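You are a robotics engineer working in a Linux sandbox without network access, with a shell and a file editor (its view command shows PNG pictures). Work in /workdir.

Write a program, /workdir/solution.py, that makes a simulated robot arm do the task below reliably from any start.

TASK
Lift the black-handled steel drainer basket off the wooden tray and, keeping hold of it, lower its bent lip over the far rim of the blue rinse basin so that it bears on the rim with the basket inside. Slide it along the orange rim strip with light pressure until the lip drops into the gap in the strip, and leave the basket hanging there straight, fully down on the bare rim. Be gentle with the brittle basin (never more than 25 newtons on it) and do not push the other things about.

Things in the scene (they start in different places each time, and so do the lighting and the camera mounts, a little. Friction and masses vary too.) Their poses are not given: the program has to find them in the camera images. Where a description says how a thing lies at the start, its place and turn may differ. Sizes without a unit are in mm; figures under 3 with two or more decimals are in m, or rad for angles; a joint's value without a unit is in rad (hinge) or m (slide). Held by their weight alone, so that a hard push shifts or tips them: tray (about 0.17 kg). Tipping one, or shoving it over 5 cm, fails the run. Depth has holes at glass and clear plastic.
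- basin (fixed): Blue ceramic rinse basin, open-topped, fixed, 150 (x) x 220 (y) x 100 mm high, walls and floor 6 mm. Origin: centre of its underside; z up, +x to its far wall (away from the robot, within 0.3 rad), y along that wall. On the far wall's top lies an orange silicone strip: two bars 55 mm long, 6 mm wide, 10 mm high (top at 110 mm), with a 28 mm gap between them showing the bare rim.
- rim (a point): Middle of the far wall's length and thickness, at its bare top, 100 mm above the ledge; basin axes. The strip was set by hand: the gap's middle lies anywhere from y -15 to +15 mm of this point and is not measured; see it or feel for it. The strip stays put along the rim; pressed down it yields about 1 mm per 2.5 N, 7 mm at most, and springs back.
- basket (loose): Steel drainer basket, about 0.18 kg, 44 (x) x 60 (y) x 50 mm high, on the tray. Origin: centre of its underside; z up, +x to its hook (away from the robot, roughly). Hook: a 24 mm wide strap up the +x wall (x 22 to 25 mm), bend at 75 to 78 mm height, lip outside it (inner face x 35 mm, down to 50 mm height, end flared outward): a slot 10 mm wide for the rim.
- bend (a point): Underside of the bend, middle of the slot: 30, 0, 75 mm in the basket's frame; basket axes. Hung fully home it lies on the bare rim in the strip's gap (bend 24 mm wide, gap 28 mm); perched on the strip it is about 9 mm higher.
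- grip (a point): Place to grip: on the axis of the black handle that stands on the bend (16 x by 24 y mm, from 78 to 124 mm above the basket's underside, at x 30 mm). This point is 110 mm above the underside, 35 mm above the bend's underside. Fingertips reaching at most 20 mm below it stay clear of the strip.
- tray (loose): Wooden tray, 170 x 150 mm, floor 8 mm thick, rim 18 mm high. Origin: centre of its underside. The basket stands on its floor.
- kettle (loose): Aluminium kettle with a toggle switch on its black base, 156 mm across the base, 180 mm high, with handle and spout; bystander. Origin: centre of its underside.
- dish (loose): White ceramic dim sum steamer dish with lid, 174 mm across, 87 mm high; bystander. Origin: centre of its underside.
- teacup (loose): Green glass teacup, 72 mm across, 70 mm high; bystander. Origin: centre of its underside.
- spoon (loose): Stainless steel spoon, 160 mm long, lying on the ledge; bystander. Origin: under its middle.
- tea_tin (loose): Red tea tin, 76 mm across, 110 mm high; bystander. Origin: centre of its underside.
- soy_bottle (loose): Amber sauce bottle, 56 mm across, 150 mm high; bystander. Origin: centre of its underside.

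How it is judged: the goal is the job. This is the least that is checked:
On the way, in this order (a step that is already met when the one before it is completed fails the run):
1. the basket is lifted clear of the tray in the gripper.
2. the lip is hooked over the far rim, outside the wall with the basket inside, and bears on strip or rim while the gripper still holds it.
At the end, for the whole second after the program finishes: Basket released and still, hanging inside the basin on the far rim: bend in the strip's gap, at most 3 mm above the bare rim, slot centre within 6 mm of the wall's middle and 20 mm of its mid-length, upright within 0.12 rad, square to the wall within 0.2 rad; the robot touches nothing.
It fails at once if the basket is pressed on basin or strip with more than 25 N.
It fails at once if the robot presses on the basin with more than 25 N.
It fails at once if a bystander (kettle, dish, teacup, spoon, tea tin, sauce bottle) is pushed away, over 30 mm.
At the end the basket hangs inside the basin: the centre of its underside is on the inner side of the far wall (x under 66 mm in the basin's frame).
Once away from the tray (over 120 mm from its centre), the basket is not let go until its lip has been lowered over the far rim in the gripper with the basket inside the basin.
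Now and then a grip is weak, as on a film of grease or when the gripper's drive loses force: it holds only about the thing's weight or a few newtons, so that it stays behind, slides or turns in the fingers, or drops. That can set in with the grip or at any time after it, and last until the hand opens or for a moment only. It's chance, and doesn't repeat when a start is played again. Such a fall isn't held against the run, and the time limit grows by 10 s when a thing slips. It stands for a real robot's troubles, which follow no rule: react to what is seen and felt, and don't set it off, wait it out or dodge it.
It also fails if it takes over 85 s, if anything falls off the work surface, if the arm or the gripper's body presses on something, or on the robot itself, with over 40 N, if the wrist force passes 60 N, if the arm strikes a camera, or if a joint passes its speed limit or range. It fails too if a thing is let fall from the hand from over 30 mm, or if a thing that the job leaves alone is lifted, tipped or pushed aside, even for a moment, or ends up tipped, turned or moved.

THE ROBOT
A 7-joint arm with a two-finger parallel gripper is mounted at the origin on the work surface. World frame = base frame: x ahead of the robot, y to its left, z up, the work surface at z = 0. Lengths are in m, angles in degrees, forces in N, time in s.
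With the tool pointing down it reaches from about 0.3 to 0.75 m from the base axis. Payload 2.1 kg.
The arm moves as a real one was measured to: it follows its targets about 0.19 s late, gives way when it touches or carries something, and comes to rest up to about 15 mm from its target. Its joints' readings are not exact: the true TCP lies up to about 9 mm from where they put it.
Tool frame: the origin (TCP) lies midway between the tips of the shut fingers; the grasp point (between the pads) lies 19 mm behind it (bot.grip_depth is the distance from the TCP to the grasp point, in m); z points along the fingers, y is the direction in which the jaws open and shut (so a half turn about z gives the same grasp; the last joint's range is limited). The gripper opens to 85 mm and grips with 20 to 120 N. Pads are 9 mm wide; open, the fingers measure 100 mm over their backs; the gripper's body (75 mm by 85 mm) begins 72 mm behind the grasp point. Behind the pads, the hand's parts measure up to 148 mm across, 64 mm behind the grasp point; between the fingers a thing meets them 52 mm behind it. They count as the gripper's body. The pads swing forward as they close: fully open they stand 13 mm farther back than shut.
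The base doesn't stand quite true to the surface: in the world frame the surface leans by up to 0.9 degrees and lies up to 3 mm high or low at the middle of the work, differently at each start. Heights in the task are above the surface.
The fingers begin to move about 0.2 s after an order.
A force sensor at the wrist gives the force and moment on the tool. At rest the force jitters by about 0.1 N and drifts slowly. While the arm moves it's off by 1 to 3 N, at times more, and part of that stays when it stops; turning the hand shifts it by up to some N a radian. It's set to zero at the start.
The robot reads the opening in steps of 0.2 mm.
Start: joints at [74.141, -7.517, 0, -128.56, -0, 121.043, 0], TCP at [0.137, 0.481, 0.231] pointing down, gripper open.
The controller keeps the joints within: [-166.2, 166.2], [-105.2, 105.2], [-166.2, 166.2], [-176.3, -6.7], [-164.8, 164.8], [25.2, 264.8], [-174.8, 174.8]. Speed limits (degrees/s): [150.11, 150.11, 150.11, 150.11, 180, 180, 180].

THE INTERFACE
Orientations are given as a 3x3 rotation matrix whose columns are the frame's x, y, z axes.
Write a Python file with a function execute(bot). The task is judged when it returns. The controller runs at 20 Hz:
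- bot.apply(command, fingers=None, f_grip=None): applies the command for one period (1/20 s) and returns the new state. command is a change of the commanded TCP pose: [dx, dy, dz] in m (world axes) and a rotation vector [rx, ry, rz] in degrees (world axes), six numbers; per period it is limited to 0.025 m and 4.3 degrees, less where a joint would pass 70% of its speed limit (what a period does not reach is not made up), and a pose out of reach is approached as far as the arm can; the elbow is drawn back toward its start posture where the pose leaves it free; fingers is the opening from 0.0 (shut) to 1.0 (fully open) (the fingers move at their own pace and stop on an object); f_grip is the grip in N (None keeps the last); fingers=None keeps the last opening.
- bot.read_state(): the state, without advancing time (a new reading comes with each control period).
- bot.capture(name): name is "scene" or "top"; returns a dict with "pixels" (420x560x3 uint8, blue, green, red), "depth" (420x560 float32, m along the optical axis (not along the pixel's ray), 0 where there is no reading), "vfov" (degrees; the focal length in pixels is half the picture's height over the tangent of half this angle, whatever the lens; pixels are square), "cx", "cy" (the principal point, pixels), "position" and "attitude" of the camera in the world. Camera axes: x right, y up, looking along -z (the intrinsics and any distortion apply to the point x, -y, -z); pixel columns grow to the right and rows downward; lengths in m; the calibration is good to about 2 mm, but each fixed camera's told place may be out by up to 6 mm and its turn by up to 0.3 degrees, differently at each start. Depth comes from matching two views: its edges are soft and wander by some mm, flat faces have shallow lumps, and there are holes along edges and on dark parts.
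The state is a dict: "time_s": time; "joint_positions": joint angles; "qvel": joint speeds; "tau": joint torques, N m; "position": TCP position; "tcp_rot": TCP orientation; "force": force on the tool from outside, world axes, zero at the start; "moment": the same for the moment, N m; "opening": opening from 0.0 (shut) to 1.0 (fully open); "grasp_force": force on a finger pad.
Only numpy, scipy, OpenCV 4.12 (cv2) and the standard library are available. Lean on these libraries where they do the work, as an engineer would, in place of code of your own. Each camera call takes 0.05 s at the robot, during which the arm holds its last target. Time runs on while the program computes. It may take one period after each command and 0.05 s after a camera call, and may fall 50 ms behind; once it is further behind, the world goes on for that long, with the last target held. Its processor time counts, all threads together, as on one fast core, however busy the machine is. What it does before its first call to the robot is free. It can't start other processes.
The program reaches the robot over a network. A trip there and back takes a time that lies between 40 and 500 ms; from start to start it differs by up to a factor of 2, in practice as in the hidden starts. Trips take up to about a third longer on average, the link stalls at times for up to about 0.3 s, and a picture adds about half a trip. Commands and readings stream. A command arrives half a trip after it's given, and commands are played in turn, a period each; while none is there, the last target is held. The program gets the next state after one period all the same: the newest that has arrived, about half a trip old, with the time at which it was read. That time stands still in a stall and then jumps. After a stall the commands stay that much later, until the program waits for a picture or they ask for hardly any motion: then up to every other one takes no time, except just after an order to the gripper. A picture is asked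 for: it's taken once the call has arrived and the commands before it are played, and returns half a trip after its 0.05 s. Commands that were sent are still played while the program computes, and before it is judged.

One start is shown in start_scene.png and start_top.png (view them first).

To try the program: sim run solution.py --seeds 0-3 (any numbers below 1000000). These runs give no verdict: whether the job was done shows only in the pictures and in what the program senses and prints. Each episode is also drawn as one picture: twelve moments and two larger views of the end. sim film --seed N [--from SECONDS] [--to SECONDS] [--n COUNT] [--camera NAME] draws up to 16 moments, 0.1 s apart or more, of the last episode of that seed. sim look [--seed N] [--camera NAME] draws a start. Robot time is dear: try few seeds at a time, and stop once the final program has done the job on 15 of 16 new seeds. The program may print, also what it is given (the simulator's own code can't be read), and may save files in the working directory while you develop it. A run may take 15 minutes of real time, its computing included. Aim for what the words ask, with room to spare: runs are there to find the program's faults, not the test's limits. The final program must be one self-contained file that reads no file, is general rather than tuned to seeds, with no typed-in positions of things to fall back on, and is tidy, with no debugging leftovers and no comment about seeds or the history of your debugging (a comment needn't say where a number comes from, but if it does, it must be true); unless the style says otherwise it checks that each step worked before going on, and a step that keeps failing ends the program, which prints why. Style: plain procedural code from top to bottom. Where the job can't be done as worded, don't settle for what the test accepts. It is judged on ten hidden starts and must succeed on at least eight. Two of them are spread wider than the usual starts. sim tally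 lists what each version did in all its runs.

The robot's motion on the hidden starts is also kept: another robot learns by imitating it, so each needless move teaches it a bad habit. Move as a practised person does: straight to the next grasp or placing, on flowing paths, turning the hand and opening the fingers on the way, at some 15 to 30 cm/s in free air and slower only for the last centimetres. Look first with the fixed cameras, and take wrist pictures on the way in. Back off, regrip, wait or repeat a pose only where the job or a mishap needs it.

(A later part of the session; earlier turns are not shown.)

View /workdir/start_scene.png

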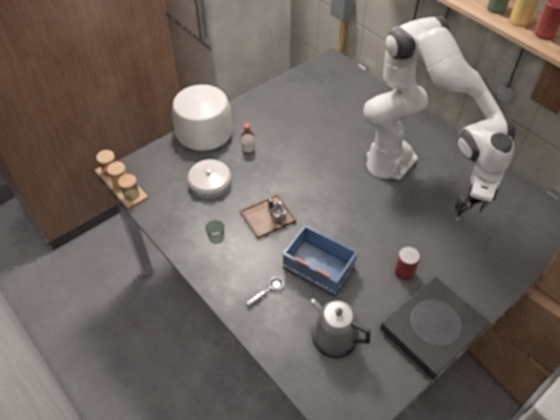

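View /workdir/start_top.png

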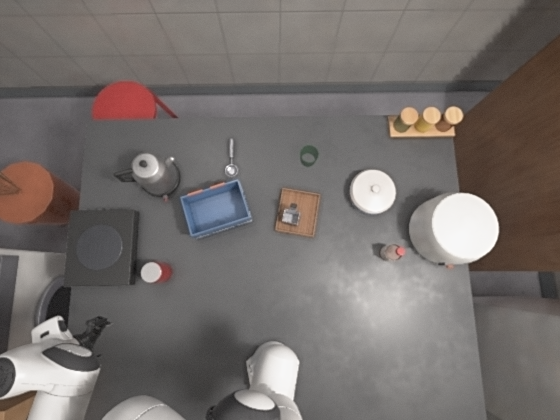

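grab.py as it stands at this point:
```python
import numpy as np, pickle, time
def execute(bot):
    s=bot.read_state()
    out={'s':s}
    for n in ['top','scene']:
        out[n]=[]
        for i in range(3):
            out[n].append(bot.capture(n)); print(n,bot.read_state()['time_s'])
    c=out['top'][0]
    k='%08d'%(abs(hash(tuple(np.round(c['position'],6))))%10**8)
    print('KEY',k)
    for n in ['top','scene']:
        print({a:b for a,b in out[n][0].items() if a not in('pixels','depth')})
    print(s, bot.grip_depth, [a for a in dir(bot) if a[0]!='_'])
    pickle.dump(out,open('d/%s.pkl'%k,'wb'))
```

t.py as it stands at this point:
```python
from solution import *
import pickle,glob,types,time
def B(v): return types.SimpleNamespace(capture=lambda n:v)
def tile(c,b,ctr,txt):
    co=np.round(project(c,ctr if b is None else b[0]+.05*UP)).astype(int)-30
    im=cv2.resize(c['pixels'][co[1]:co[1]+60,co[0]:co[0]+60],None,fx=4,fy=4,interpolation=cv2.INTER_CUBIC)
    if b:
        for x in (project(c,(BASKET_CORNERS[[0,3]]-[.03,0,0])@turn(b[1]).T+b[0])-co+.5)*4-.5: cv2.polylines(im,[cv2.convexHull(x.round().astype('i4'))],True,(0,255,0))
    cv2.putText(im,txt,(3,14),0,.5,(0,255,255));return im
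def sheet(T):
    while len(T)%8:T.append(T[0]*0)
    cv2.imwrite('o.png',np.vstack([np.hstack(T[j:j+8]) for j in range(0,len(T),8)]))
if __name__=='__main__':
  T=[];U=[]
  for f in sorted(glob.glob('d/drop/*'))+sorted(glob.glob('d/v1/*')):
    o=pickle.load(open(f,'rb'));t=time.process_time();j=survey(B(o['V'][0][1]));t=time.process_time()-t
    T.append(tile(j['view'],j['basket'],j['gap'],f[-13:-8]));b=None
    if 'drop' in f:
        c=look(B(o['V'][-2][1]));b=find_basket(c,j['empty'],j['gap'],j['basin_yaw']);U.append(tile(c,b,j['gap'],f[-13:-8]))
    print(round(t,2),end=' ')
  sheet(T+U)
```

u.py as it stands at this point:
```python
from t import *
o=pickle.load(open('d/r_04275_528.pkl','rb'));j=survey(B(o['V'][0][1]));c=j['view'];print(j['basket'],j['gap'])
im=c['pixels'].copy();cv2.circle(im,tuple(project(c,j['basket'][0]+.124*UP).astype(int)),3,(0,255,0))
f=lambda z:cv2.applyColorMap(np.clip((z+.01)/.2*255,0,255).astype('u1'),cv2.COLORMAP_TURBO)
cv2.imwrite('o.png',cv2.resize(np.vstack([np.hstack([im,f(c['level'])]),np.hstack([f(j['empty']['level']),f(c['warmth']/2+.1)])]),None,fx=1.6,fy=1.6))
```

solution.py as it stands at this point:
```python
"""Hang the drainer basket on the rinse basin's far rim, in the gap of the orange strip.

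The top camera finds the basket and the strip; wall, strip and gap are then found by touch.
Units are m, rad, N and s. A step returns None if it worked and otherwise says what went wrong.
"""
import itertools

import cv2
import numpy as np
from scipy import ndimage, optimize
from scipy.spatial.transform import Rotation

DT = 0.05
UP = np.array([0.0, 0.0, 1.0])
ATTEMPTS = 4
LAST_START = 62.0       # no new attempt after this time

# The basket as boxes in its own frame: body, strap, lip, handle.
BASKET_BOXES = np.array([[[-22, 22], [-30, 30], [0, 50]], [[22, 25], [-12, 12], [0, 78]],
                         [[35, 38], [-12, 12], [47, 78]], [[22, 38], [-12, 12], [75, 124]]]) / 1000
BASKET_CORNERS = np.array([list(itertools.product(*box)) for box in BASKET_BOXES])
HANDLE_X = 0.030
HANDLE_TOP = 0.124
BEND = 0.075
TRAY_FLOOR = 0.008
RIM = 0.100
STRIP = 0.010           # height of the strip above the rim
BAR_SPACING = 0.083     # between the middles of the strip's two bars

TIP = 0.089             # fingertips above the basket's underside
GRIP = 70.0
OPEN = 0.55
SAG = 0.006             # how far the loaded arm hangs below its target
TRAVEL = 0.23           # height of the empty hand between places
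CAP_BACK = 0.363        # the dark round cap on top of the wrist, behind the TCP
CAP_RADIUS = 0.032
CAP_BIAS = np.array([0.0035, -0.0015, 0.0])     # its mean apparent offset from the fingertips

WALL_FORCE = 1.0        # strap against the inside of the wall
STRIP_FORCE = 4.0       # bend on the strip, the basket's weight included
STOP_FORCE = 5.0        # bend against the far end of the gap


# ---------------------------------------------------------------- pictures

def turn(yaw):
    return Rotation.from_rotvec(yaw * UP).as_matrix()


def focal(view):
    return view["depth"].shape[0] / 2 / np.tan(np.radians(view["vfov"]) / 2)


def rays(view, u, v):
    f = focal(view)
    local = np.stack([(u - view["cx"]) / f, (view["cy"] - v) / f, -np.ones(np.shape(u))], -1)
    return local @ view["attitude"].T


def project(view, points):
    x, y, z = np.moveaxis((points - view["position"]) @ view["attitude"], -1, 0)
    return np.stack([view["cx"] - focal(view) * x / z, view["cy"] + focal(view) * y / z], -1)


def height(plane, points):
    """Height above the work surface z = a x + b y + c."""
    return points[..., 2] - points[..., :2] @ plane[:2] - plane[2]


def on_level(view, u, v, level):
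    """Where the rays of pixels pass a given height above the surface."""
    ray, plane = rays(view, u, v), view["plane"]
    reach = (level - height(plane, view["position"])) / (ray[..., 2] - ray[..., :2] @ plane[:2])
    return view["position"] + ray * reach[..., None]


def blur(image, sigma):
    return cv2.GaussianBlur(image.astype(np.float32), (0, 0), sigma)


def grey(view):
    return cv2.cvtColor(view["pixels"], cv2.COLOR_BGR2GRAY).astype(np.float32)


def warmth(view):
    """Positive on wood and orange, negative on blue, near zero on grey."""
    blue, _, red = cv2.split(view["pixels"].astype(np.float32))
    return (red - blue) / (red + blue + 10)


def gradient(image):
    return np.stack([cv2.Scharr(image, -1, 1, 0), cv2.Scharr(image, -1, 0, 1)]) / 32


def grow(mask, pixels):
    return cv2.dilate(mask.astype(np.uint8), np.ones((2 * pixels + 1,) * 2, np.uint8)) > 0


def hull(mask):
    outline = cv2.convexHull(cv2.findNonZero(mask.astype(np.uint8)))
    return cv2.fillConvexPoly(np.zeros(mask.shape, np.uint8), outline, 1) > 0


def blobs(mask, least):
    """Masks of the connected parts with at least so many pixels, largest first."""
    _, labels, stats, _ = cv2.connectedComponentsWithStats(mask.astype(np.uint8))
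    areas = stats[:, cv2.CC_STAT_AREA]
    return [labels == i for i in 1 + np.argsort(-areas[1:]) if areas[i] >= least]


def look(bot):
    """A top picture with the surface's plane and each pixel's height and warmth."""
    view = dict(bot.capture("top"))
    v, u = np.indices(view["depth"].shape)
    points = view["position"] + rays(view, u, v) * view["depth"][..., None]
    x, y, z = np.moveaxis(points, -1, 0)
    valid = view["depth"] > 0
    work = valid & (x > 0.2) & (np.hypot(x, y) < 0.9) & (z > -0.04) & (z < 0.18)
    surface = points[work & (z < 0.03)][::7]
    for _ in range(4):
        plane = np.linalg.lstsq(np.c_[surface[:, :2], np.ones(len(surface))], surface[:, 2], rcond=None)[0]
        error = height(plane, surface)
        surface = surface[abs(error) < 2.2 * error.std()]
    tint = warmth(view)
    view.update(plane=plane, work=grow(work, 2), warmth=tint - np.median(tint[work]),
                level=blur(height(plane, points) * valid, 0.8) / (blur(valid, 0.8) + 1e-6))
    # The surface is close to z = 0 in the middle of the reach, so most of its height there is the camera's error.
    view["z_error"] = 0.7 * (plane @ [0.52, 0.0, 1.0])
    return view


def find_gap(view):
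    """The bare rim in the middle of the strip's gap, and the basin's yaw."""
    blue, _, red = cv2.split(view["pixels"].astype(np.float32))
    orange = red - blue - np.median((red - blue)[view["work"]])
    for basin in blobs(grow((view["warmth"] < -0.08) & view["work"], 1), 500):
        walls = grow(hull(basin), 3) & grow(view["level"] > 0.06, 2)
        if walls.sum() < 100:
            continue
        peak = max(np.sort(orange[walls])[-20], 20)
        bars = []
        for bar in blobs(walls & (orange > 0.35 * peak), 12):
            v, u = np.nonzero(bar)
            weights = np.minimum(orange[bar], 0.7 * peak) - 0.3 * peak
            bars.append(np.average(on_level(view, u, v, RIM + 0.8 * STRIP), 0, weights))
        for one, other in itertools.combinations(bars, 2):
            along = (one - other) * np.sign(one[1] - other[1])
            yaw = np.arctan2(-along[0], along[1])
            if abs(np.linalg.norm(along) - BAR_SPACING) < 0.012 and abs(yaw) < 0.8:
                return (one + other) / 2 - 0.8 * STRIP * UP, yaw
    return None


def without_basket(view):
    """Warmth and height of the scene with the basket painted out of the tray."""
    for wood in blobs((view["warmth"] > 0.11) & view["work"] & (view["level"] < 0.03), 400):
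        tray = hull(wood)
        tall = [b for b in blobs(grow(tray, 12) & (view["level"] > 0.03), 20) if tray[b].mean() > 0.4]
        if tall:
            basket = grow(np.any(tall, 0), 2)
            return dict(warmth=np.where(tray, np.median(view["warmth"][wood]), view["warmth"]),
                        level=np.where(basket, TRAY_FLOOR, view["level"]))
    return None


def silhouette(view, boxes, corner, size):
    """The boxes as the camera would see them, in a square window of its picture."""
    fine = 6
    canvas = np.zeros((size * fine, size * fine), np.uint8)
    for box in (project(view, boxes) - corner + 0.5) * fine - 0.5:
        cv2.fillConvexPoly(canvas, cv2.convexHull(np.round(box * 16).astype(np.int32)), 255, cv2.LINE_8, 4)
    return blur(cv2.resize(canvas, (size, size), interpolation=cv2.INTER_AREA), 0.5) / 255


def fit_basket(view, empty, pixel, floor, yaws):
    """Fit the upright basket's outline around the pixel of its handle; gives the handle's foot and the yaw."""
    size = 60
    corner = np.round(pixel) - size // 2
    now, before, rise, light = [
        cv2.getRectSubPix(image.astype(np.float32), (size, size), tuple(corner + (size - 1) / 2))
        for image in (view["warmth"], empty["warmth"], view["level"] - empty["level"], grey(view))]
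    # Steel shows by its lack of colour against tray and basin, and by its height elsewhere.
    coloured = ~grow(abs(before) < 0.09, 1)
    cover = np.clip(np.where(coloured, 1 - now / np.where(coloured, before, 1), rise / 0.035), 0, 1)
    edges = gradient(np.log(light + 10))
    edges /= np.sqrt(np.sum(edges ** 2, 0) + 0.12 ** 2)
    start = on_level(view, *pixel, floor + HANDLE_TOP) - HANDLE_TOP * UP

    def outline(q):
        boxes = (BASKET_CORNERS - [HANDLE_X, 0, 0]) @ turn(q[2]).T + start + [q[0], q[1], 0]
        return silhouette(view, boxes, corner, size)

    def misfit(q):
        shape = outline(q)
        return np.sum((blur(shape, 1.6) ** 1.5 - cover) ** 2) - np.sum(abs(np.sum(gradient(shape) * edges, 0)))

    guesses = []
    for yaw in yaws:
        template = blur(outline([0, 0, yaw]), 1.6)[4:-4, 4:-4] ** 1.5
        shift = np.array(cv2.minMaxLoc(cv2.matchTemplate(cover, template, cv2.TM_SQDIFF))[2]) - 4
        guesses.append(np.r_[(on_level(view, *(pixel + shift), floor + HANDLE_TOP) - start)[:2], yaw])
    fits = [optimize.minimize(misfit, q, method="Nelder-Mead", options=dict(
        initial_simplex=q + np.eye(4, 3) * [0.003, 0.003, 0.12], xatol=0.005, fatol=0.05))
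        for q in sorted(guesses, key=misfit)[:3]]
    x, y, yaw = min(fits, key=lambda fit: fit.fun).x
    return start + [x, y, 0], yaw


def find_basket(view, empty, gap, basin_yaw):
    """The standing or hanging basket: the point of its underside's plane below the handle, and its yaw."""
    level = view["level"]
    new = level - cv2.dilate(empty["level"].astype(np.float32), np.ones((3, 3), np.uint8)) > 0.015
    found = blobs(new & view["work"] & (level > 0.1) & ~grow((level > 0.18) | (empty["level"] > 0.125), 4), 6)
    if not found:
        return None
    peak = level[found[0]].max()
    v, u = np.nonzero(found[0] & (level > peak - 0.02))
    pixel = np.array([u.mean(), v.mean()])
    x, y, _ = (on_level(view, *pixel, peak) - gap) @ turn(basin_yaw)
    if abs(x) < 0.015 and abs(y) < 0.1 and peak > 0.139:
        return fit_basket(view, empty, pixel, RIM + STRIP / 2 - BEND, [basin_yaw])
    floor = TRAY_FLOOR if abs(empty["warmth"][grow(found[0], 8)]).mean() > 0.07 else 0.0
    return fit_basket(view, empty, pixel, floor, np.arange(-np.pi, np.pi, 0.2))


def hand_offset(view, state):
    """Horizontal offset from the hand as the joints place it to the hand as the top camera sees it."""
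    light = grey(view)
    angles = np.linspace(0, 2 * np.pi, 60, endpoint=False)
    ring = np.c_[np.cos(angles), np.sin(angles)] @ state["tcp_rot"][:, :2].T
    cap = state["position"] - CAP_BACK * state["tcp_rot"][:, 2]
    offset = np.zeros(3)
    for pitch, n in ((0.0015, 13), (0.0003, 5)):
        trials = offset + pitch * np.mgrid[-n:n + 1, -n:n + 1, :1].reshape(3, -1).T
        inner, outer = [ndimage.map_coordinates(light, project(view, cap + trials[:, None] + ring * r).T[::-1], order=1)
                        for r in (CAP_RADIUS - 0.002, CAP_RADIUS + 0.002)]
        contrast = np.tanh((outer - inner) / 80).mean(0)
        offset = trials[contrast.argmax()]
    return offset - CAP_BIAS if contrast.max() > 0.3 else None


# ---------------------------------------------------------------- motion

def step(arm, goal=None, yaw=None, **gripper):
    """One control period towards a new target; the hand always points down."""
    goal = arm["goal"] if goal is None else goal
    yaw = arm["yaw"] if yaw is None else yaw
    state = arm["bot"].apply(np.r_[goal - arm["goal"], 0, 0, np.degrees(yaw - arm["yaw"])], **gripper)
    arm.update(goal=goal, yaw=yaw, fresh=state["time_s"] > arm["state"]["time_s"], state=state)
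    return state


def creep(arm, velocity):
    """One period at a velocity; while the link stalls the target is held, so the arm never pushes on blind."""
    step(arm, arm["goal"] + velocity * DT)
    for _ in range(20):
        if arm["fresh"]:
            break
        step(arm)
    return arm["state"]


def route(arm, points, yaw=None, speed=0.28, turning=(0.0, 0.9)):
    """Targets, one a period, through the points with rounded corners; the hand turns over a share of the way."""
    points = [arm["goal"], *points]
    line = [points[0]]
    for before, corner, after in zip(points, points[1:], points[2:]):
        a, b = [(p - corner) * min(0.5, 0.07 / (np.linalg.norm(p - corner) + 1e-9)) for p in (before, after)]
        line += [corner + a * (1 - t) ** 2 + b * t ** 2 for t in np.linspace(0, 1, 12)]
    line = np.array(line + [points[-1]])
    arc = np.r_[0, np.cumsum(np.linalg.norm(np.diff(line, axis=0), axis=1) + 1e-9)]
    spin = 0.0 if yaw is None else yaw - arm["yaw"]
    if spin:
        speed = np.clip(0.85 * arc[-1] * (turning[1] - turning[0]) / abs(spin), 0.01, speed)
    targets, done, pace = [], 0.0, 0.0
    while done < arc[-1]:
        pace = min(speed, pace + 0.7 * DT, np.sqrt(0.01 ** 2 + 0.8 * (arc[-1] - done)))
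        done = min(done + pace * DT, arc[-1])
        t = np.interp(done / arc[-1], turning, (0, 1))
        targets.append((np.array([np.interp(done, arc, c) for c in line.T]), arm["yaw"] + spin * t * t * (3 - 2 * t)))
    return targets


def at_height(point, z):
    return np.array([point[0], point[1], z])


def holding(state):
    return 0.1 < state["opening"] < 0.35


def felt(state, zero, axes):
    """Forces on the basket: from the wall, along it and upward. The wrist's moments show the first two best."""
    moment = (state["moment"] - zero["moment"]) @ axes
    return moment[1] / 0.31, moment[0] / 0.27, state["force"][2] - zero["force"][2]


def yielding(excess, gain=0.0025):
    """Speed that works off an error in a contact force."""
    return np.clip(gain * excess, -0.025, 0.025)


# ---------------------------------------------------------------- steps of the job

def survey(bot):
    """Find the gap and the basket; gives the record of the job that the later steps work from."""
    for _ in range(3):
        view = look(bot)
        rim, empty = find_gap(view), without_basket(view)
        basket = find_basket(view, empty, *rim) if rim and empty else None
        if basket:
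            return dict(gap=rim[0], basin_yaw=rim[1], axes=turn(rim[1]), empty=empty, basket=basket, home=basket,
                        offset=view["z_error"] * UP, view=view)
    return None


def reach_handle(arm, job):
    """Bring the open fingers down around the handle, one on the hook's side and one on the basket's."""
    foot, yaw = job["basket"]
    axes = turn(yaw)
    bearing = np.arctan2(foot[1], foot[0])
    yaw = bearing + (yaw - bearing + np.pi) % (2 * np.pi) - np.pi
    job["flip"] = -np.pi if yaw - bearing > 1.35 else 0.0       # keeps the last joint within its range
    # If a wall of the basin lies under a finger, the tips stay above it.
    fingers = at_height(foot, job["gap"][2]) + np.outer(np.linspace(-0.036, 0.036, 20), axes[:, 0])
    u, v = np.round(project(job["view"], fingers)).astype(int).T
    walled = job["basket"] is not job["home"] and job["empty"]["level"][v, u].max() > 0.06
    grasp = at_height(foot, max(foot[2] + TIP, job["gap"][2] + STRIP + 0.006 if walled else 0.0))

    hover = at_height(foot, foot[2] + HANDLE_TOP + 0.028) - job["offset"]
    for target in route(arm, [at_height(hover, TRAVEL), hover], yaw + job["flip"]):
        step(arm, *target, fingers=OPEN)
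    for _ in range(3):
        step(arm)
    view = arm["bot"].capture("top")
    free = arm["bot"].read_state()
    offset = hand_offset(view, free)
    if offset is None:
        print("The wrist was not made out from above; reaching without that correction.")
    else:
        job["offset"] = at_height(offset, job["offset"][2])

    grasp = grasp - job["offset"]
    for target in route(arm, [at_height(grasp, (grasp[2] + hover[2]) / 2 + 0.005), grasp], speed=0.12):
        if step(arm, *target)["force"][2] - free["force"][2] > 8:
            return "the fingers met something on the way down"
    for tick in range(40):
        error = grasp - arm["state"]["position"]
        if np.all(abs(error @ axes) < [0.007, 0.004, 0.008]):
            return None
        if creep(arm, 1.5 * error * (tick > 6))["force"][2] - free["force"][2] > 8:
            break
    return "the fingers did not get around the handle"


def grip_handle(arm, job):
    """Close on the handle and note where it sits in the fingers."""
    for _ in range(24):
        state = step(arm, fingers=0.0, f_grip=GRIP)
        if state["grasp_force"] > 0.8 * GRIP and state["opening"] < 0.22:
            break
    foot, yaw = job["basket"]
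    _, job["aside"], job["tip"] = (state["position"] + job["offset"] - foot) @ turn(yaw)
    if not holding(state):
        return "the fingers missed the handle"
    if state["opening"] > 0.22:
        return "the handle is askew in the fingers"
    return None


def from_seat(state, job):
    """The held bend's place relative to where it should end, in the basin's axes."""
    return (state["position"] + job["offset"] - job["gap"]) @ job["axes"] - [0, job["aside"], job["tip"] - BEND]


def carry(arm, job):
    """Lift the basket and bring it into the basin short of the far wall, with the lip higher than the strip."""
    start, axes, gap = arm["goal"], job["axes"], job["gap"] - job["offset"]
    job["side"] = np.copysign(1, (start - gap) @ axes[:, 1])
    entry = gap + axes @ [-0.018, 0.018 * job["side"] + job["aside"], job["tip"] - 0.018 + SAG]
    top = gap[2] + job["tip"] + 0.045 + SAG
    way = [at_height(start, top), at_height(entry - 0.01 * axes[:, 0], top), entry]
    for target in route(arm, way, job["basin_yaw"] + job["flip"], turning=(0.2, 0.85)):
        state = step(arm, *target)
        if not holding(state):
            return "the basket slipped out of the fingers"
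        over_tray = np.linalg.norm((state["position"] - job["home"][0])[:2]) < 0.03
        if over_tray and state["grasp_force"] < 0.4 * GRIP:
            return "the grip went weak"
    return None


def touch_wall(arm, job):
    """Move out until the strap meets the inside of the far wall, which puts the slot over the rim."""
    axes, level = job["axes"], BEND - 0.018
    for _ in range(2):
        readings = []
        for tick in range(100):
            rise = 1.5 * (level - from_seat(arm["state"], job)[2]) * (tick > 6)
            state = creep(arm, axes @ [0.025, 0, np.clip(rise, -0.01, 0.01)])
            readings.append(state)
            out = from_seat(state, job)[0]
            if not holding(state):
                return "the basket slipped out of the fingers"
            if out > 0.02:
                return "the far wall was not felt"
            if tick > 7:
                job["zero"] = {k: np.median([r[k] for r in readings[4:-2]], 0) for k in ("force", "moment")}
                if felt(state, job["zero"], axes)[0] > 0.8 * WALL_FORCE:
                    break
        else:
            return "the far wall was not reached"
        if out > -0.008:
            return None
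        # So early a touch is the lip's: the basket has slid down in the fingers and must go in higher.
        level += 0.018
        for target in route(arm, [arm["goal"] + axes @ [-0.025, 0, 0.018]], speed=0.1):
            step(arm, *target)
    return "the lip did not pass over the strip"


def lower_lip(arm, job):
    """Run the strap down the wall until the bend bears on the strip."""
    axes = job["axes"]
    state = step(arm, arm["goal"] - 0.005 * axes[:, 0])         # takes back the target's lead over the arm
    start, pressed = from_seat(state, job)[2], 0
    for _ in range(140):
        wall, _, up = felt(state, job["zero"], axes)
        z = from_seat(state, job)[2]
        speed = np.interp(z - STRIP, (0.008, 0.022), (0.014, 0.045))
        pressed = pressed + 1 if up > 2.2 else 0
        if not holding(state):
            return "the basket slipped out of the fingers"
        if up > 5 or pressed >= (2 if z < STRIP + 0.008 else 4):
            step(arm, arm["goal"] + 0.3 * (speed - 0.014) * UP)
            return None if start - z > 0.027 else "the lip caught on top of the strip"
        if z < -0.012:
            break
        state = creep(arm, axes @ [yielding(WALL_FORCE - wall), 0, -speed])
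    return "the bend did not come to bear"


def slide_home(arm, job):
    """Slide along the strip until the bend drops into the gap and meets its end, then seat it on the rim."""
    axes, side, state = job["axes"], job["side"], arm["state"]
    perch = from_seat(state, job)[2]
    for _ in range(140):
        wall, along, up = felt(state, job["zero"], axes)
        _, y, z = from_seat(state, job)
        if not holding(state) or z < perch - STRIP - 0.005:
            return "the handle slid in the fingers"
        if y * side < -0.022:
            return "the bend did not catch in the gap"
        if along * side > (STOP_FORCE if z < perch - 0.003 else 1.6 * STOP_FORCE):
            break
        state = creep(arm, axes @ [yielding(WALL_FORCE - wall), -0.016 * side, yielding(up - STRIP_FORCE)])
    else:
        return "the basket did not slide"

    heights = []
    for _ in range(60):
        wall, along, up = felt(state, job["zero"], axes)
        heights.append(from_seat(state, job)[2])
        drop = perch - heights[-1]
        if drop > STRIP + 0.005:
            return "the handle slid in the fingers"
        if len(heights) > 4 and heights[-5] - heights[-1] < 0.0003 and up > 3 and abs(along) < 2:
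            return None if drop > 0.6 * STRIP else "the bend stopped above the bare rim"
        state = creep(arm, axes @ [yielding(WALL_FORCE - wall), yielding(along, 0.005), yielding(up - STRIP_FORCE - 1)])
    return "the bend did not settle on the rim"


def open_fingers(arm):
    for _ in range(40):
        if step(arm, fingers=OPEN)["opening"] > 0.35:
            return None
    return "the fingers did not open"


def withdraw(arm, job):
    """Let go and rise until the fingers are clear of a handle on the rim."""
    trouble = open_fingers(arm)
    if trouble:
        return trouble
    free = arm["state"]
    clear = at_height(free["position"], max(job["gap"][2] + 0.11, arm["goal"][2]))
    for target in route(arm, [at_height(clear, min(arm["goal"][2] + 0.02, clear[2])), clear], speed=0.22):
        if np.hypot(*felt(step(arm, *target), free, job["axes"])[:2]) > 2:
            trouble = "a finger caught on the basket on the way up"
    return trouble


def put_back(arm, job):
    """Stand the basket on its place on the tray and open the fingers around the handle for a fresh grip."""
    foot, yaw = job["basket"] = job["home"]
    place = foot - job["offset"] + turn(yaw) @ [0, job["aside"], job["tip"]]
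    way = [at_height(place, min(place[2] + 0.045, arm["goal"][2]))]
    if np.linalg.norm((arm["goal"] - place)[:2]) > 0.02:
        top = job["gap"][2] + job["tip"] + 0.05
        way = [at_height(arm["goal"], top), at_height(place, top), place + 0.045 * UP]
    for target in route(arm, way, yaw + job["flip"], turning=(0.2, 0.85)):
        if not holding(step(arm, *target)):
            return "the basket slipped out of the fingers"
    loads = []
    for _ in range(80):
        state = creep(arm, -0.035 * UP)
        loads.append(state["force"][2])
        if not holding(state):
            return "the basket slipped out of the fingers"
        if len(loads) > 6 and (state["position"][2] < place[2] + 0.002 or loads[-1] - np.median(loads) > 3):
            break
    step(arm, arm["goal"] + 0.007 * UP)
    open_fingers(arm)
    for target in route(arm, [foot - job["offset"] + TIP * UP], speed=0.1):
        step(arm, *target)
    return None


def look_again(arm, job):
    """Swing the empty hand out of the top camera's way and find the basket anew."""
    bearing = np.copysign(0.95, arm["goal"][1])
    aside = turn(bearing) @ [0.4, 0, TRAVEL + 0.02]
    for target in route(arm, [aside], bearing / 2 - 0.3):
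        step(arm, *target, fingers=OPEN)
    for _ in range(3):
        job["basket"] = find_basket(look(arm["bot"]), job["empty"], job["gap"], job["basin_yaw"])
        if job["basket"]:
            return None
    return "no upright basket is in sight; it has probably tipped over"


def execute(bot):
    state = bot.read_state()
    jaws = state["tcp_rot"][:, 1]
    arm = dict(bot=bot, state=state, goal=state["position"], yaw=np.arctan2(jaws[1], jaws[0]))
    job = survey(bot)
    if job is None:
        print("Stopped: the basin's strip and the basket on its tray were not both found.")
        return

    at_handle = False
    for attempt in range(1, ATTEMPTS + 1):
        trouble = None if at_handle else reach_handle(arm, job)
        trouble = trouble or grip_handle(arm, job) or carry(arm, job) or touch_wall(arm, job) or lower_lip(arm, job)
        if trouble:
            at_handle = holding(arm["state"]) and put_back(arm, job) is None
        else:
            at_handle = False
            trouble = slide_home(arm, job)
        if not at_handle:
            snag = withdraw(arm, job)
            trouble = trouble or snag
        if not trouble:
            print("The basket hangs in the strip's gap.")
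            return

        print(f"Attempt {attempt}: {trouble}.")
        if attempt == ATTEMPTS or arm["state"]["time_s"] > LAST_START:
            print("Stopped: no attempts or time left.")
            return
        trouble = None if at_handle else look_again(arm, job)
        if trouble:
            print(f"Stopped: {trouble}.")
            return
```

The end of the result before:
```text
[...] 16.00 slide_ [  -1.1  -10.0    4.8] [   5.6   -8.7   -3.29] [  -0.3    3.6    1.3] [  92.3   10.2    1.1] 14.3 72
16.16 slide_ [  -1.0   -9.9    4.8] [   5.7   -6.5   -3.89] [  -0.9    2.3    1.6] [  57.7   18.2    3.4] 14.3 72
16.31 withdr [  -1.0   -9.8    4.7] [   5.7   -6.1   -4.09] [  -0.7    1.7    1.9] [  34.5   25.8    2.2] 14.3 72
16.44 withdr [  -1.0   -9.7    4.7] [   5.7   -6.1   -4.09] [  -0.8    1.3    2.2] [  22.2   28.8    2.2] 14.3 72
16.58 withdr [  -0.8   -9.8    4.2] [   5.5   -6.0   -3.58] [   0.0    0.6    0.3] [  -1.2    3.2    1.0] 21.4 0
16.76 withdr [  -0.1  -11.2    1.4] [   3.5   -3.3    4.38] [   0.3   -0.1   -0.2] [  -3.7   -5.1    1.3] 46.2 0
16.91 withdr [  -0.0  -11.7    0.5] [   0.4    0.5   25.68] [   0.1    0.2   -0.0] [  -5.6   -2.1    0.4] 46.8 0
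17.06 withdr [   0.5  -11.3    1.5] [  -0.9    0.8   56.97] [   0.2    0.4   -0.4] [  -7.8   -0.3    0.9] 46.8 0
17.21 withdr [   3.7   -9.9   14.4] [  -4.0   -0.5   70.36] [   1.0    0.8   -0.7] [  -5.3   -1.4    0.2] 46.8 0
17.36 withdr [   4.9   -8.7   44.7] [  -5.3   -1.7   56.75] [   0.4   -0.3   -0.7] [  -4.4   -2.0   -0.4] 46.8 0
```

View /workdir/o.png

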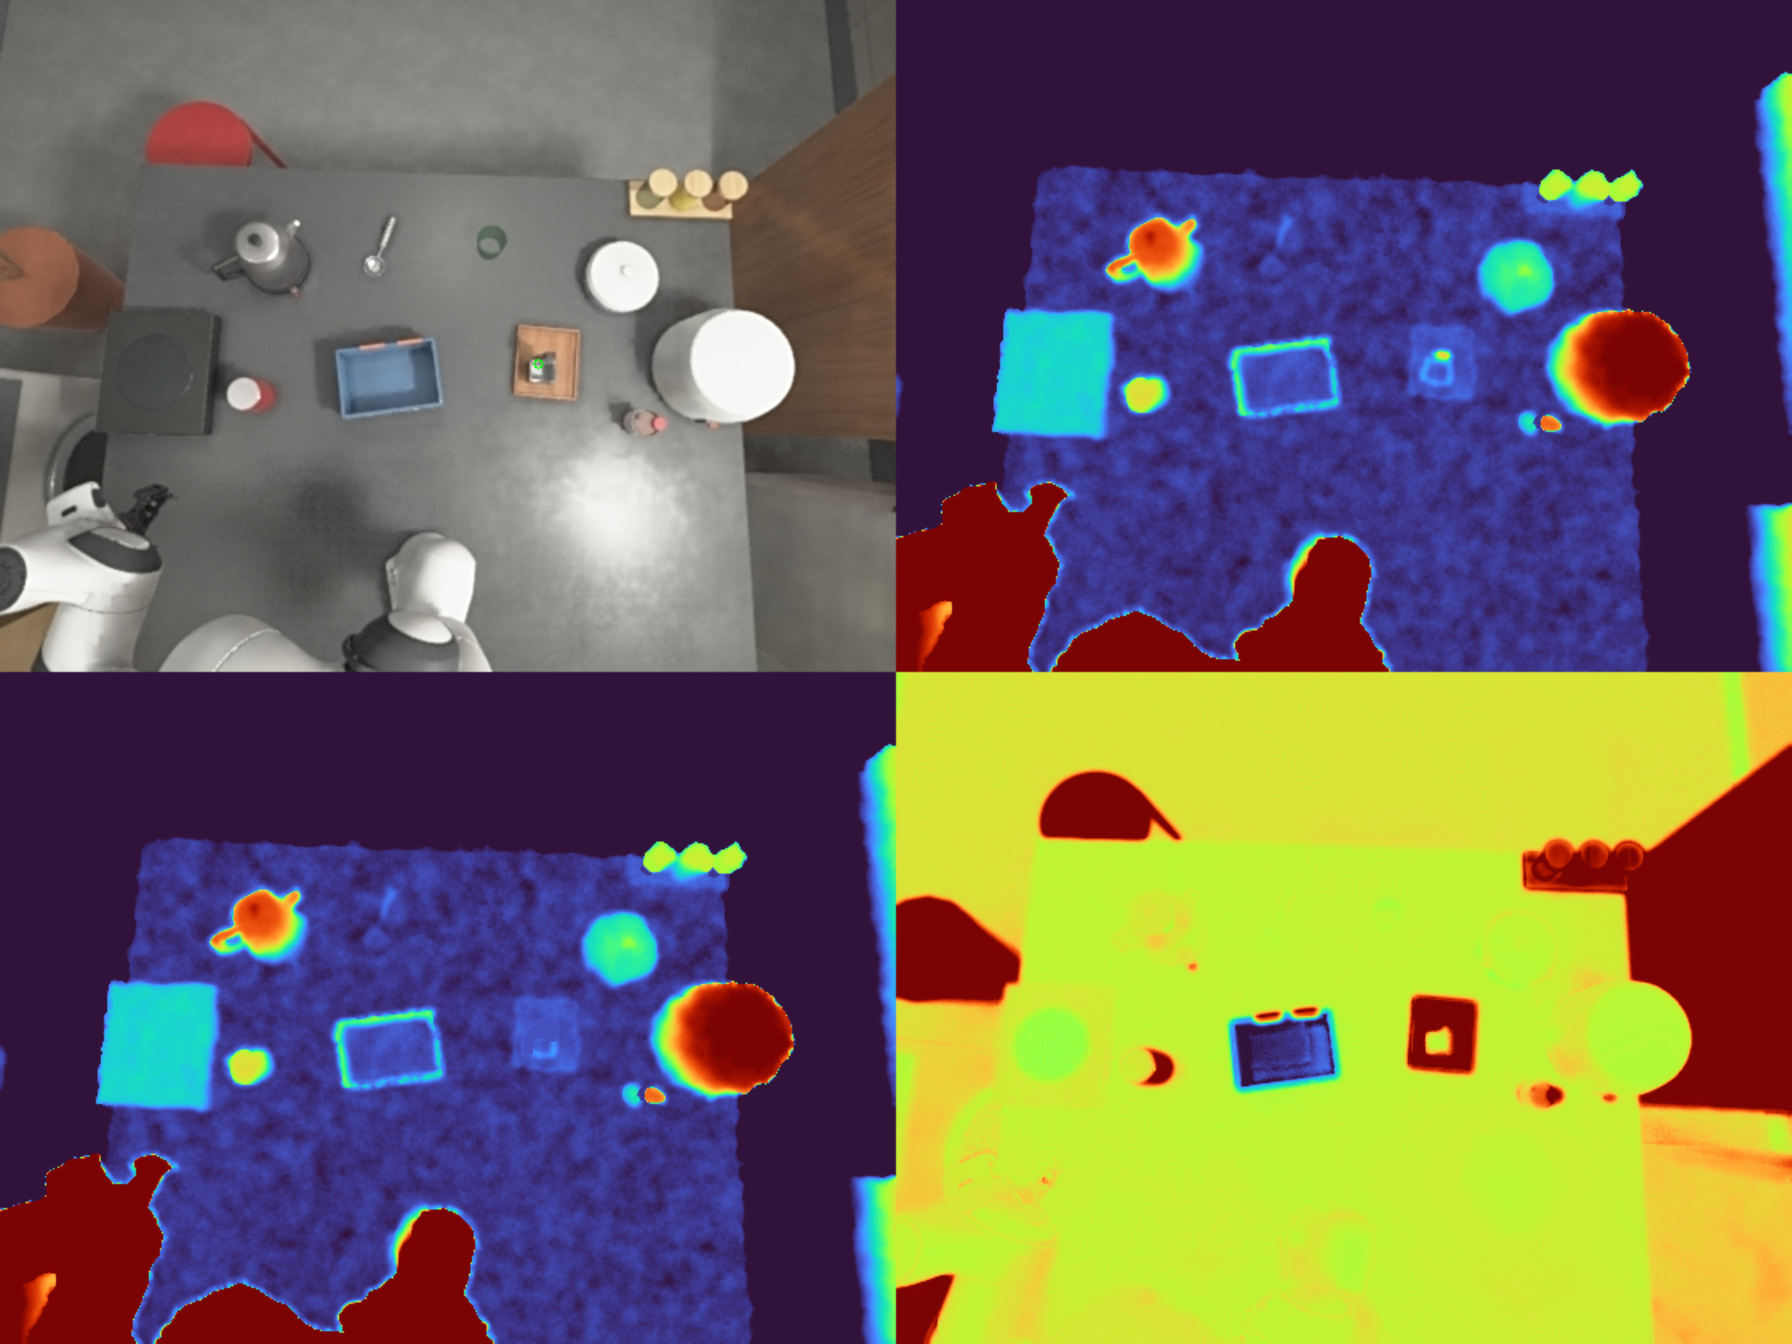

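```bash
cd /workdir; mkdir -p d/v2 d/st; mv d/r_* d/v2; cat > grab.py <<'E'
import pickle
def execute(bot):
    v=bot.capture('top'); pickle.dump(dict(V=[('top',v,None)]),open('d/st/r_%05d_000.pkl'%(abs(v['position'].sum())*1e7%1e5),'wb'))
E
sim run grab.py --seeds 200-263 | tail -1
python3 - <<'E'
s=open('solution.py').read()
def rep(a,b):
    global s
    assert s.count(a)==1,a
    s=s.replace(a,b)
rep('''        return np.sum((blur(shape, 1.6) ** 1.5 - cover) ** 2) - np.sum(abs(np.sum(gradient(shape) * edges, 0)))
''','''        area = np.sum((blur(shape, 1.6) ** 1.5 - cover) ** 2)
        stray = (max(np.hypot(q[0], q[1]) - 0.008, 0) / 0.003) ** 2      # the handle stays near its height peak
        return area + stray - np.sum(abs(np.sum(gradient(shape) * edges, 0)))
''')
rep("place[2] + 0.002 or","place[2] + 0.005 or")
open('solution.py','w').write(s)
E
cat > u.py <<'E'
from t import *
import solution as S,sys
fb=S.fit_basket
def w(view,empty,pixel,floor,yaws):
    r=fb(view,empty,pixel,floor,yaws);u,v=pixel.round().astype(int);X.append(np.r_[(r[0]-on_level(view,*pixel,floor+.124))[:2]*1e3,r[1],floor,view['level'][v-3:v+4,u-3:u+4].max(),(view['level'][v-6:v+7,u-6:u+7]>.1).sum(),r[0][:2]]);return r
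S.fit_basket=w;X=[];T=[];G=[];U=[]
for f in sorted(glob.glob('d/st/*'))+sorted(glob.glob('d/v2/*')):
    o=pickle.load(open(f,'rb'));j=survey(B(o['V'][0][1]))
    if not j: print('FAIL',f);continue
    T.append(cv2.resize(tile(j['view'],j['basket'],j['gap'],f[-13:-8]),(190,190)));G.append(np.r_[j['gap'],j['basin_yaw']])
    c=j['view'];co=np.round(project(c,j['gap'])).astype(int)-[27,13];im=cv2.resize(c['pixels'][co[1]:co[1]+26,co[0]:co[0]+54],None,fx=3.5,fy=3.5,interpolation=cv2.INTER_CUBIC)
    for y in(-.069,-.014,.014,.069):
        a,b=(project(c,j['gap']+np.array([[-.012,y,.008],[.012,y,.008]])@j['axes'].T)-co+.5)*3.5;cv2.line(im,tuple(a.astype(int)),tuple(b.astype(int)),(0,255,0))
    U.append(im)
np.set_printoptions(suppress=True,precision=3,linewidth=160)
for A in X,G: print(np.min(A,0),np.mean(A,0),np.max(A,0),sep='\n')
for n,T in(('o.png',T),('o2.png',U)):
    while len(T)%10:T.append(T[0]*0)
    cv2.imwrite(n,np.vstack([np.hstack(T[j:j+10]) for j in range(0,len(T),10)]))
E
python3 u.py
```

View /workdir/o.png

View /workdir/o2.png

```text
64 run
[-0.852 -9.29  -0.689  0.008  0.113 13.     0.435 -0.302]
[ 5.381 -0.153  0.038  0.008  0.121 24.9    0.562  0.019]
[11.648  9.827  0.567  0.008  0.126 42.     0.694  0.319]
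[ 0.474 -0.293  0.088 -0.197]
[ 0.61  -0.014  0.101  0.095]
[0.715 0.32  0.114 0.397]
```

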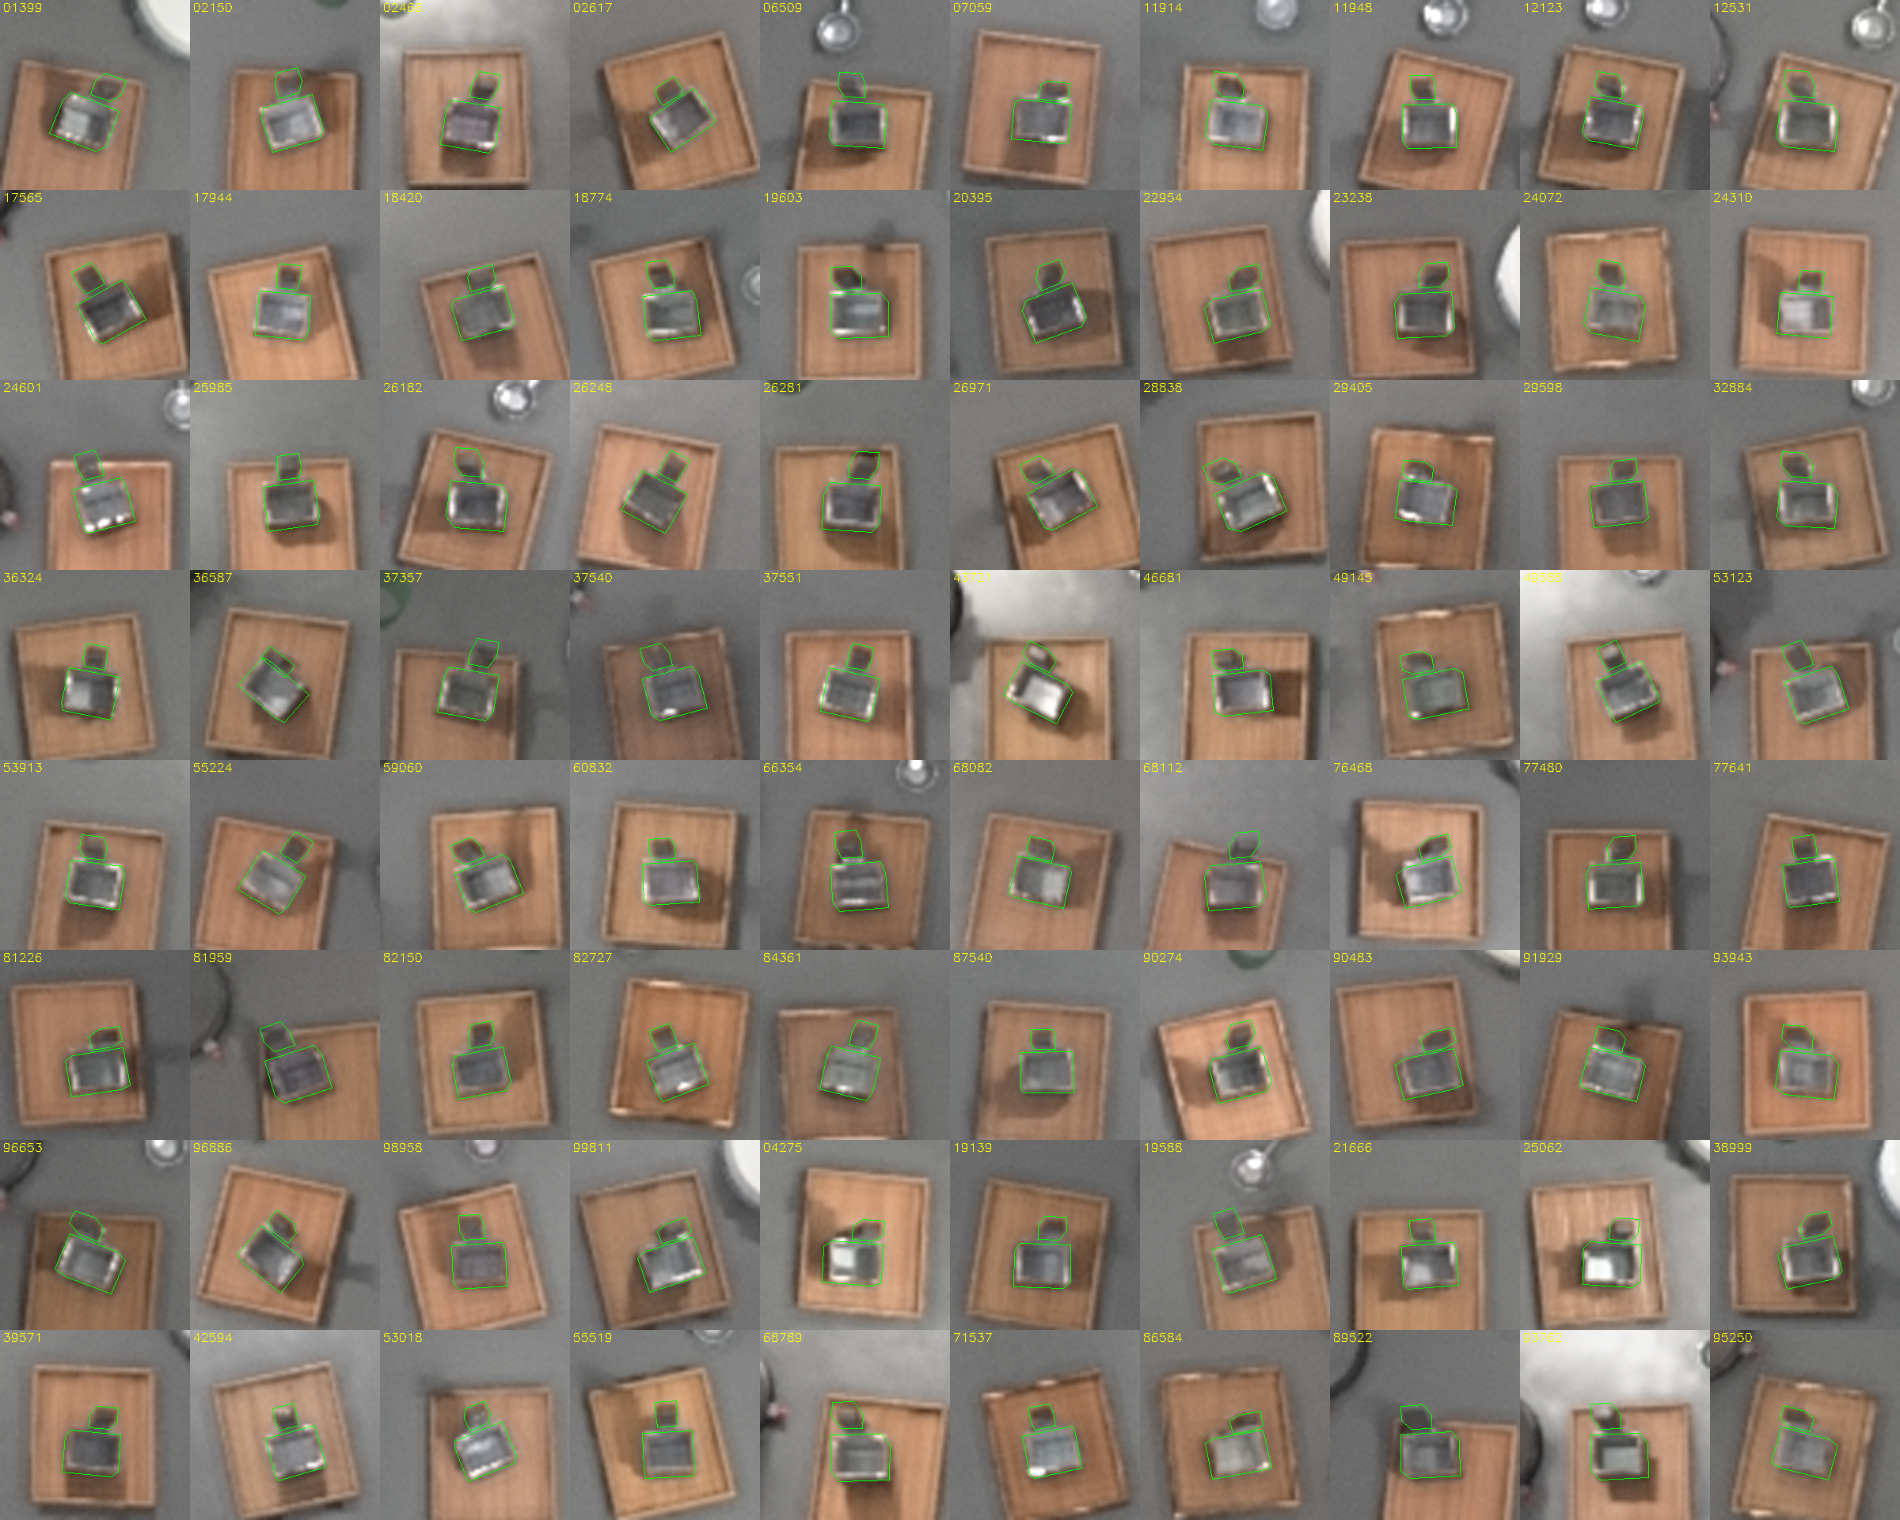

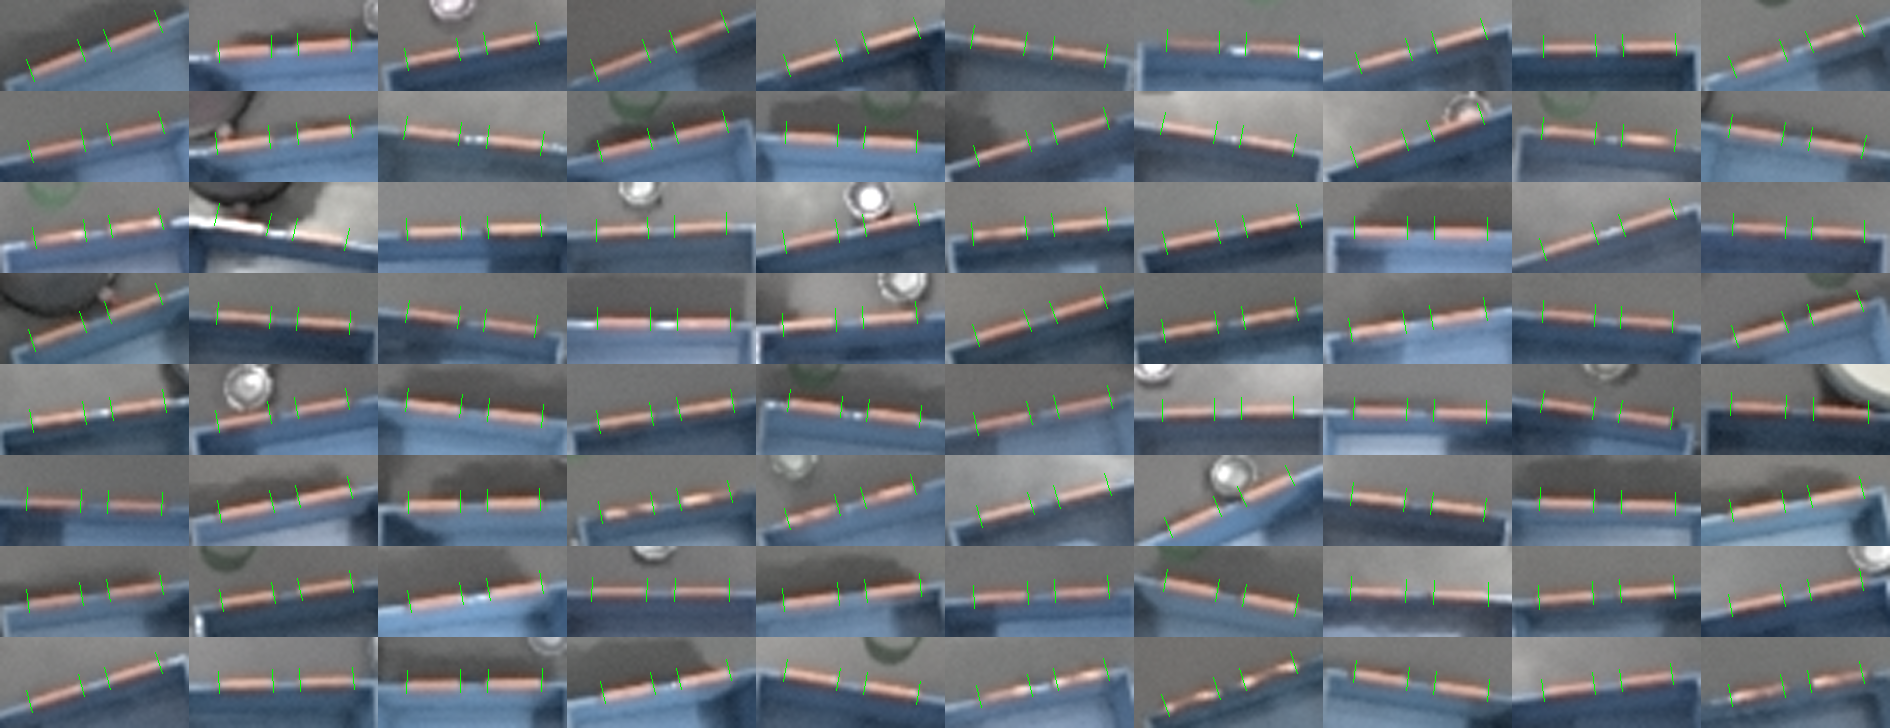

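```bash
cd /workdir; cp solution.py old.py; python3 - <<'E'
s=open('solution.py').read()
def rep(a,b):
    global s
    assert s.count(a)==1,a
    s=s.replace(a,b)
def cut(a,b,n):
    global s
    i=s.index(a);j=s.index(b,i);s=s[:i]+n+s[j:]
cut("def find_gap","def without_basket",'''def find_gap(view):
    """The bare rim in the middle of the strip's gap, and the basin's yaw, by matching the pattern of the two bars."""
    blue, _, red = cv2.split(view["pixels"].astype(np.float32))
    orange = np.tanh(np.maximum(red - blue - np.median((red - blue)[view["work"]]), 0) / 35)
    along = np.arange(-0.082, 0.083, 0.004)
    on_bar = (abs(along) > GAP / 2 + 0.001) & (abs(along) < GAP / 2 + BAR)
    off_bar = (abs(along) < GAP / 2 - 0.001) | (abs(along) > GAP / 2 + BAR + 0.002)

    def match(centres, yaw):
        pixels = project(view, centres[:, None] + np.outer(along, turn(yaw)[:, 1]))
        seen = cv2.remap(orange, pixels.astype(np.float32), None, cv2.INTER_LINEAR)
        left, right = [seen[:, on_bar & (along * side > 0)].mean(1) for side in (1, -1)]
        score = np.sqrt(left * right) - 0.5 * seen[:, off_bar].mean(1)
        return score.max(), yaw, centres[score.argmax()]

    basins = blobs(grow((view["warmth"] < -0.08) & view["work"], 1), 400)
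    if not basins:
        return None
    v, u = np.nonzero(grow(hull(basins[0]), 3) & grow(view["level"] > 0.06, 2) & grow(orange > 0.3, 8))
    if not len(u):
        return None
    centres = on_level(view, u, v, RIM + 0.8 * STRIP)
    _, yaw, centre = max(match(centres, yaw) for yaw in np.arange(-0.7, 0.7, 0.07))
    centres = centre + 0.0007 * np.mgrid[-6:7, -6:7, :1].reshape(3, -1).T
    score, yaw, centre = max(match(centres, yaw + more) for more in np.arange(-0.06, 0.06, 0.008))
    return (centre - 0.8 * STRIP * UP, yaw) if score > 0.15 else None


''')
rep("BAR_SPACING = 0.083     # between the middles of the strip's two bars","BAR = 0.055             # length of each of its two bars\nGAP = 0.028")
rep("HANDLE_TOP = 0.124\n","HANDLE_MIDDLE = 0.101\nHANDLE_TOP = 0.124\n")
rep("floor + HANDLE_TOP) - HANDLE_TOP * UP","floor + HANDLE_MIDDLE) - HANDLE_MIDDLE * UP")
rep("floor + HANDLE_TOP) - start","floor + HANDLE_MIDDLE) - start")
rep("def find_basket(view, empty, gap, basin_yaw):","def find_basket(view, empty, gap, basin_yaw, most_yaw=np.pi):")
rep("np.arange(-np.pi, np.pi, 0.2)","np.arange(-most_yaw, most_yaw, 0.15)")
rep("find_basket(view, empty, *rim) if","find_basket(view, empty, *rim, most_yaw=1.2) if")
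rep("(0.0015, 13)","(0.0015, 15)")
open('solution.py','w').write(s)
E
cat > u2.py <<'E'
from t import *
import old
D=[];O=[]
for f in sorted(glob.glob('d/*/r_*')):
    o=pickle.load(open(f,'rb'));t=time.process_time();j=survey(B(o['V'][0][1]));t=time.process_time()-t;k=old.survey(B(o['V'][0][1]))
    D.append(np.r_[((j['gap']-k['gap'])@j['axes'])[:2]*1e3,j['basin_yaw']-k['basin_yaw'],(j['basket'][0]-k['basket'][0])[:2]*1e3,j['basket'][1]-k['basket'][1],t])
    if 'drop' in f:
        c=look(B(o['V'][-2][1]));print(f,find_basket(c,j['empty'],j['gap'],j['basin_yaw']))
np.set_printoptions(suppress=True,precision=3)
print(len(D),np.min(D,0),np.std(D,0),np.max(D,0),sep='\n')
E
python3 u2.py
(cat solution.py; cat <<'E'
def execute(bot):
    j=survey(bot)
    if not j: print('R FAIL');return
    g,(b,y)=j['gap'],j['basket'];print('R %.3f %.3f %.2f %.2f'%(np.hypot(*g[:2]),np.hypot(*b[:2]),y-np.arctan2(b[1],b[0]),j['basin_yaw']))
E
) > scr.py; sim run scr.py --seeds 300-379 | grep -E "^seed.*ran|R " | paste - - | awk '{print $2,$(NF-3),$(NF-2),$(NF-1),$NF}' > scr.txt; grep -c FAIL scr.txt; for k in 2 3 4 5; do echo k$k; sort -g -k$k scr.txt | sed -n '1p;79,80p'; done
```

```text
d/drop/r_04949_181.pkl None
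d/drop/r_15834_211.pkl None
d/drop/r_27265_206.pkl None
d/drop/r_37199_199.pkl None
d/drop/r_37498_199.pkl (array([ 0.64377689, -0.13271965,  0.01059956]), np.float64(0.24717204831670256))
d/drop/r_41242_179.pkl (array([ 0.50980031, -0.13448758, -0.00156198]), np.float64(0.4664629456510346))
d/drop/r_45939_177.pkl None
d/drop/r_64152_194.pkl (array([0.52793252, 0.15747828, 0.01284831]), np.float64(0.5884511431211068))
d/drop/r_69370_218.pkl (array([0.62794328, 0.1168825 , 0.00273315]), np.float64(-0.1219326529293829))
d/drop/r_72517_199.pkl None
d/drop/r_77172_182.pkl None
d/drop/r_78500_208.pkl None
d/drop/r_80104_188.pkl (array([0.61413158, 0.03814331, 0.00260186]), np.float64(-0.5170860201623602))
d/drop/r_83625_197.pkl None
d/drop/r_88360_209.pkl (array([0.65081404, 0.07209563, 0.01289783]), np.float64(0.41840719700788187))
d/drop/r_95776_193.pkl (array([0.52353908, 0.07823269, 0.00267072]), np.float64(0.7729476967045575))
112
[-2.246 -2.519 -0.029 -0.675 -2.166 -0.065  0.069]
[0.423 0.672 0.01  0.631 0.73  0.02  0.005]
[0.366 2.66  0.038 2.634 2.219 0.048 0.095]
0
k2
336: 0.490 0.558 0.70 -0.16
327: 0.715 0.639 0.03 -0.11
307: 0.717 0.680 -0.36 0.32
k3
366: 0.650 0.463 0.17 0.10
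345: 0.697 0.711 0.36 -0.09
371: 0.714 0.711 0.12 -0.14
k4
355: 0.606 0.593 -0.87 0.07
336: 0.490 0.558 0.70 -0.16
331: 0.595 0.523 0.75 -0.00
k5
378: 0.673 0.634 -0.08 -0.20
329: 0.699 0.570 0.37 0.39
357: 0.530 0.563 0.38 0.40
```

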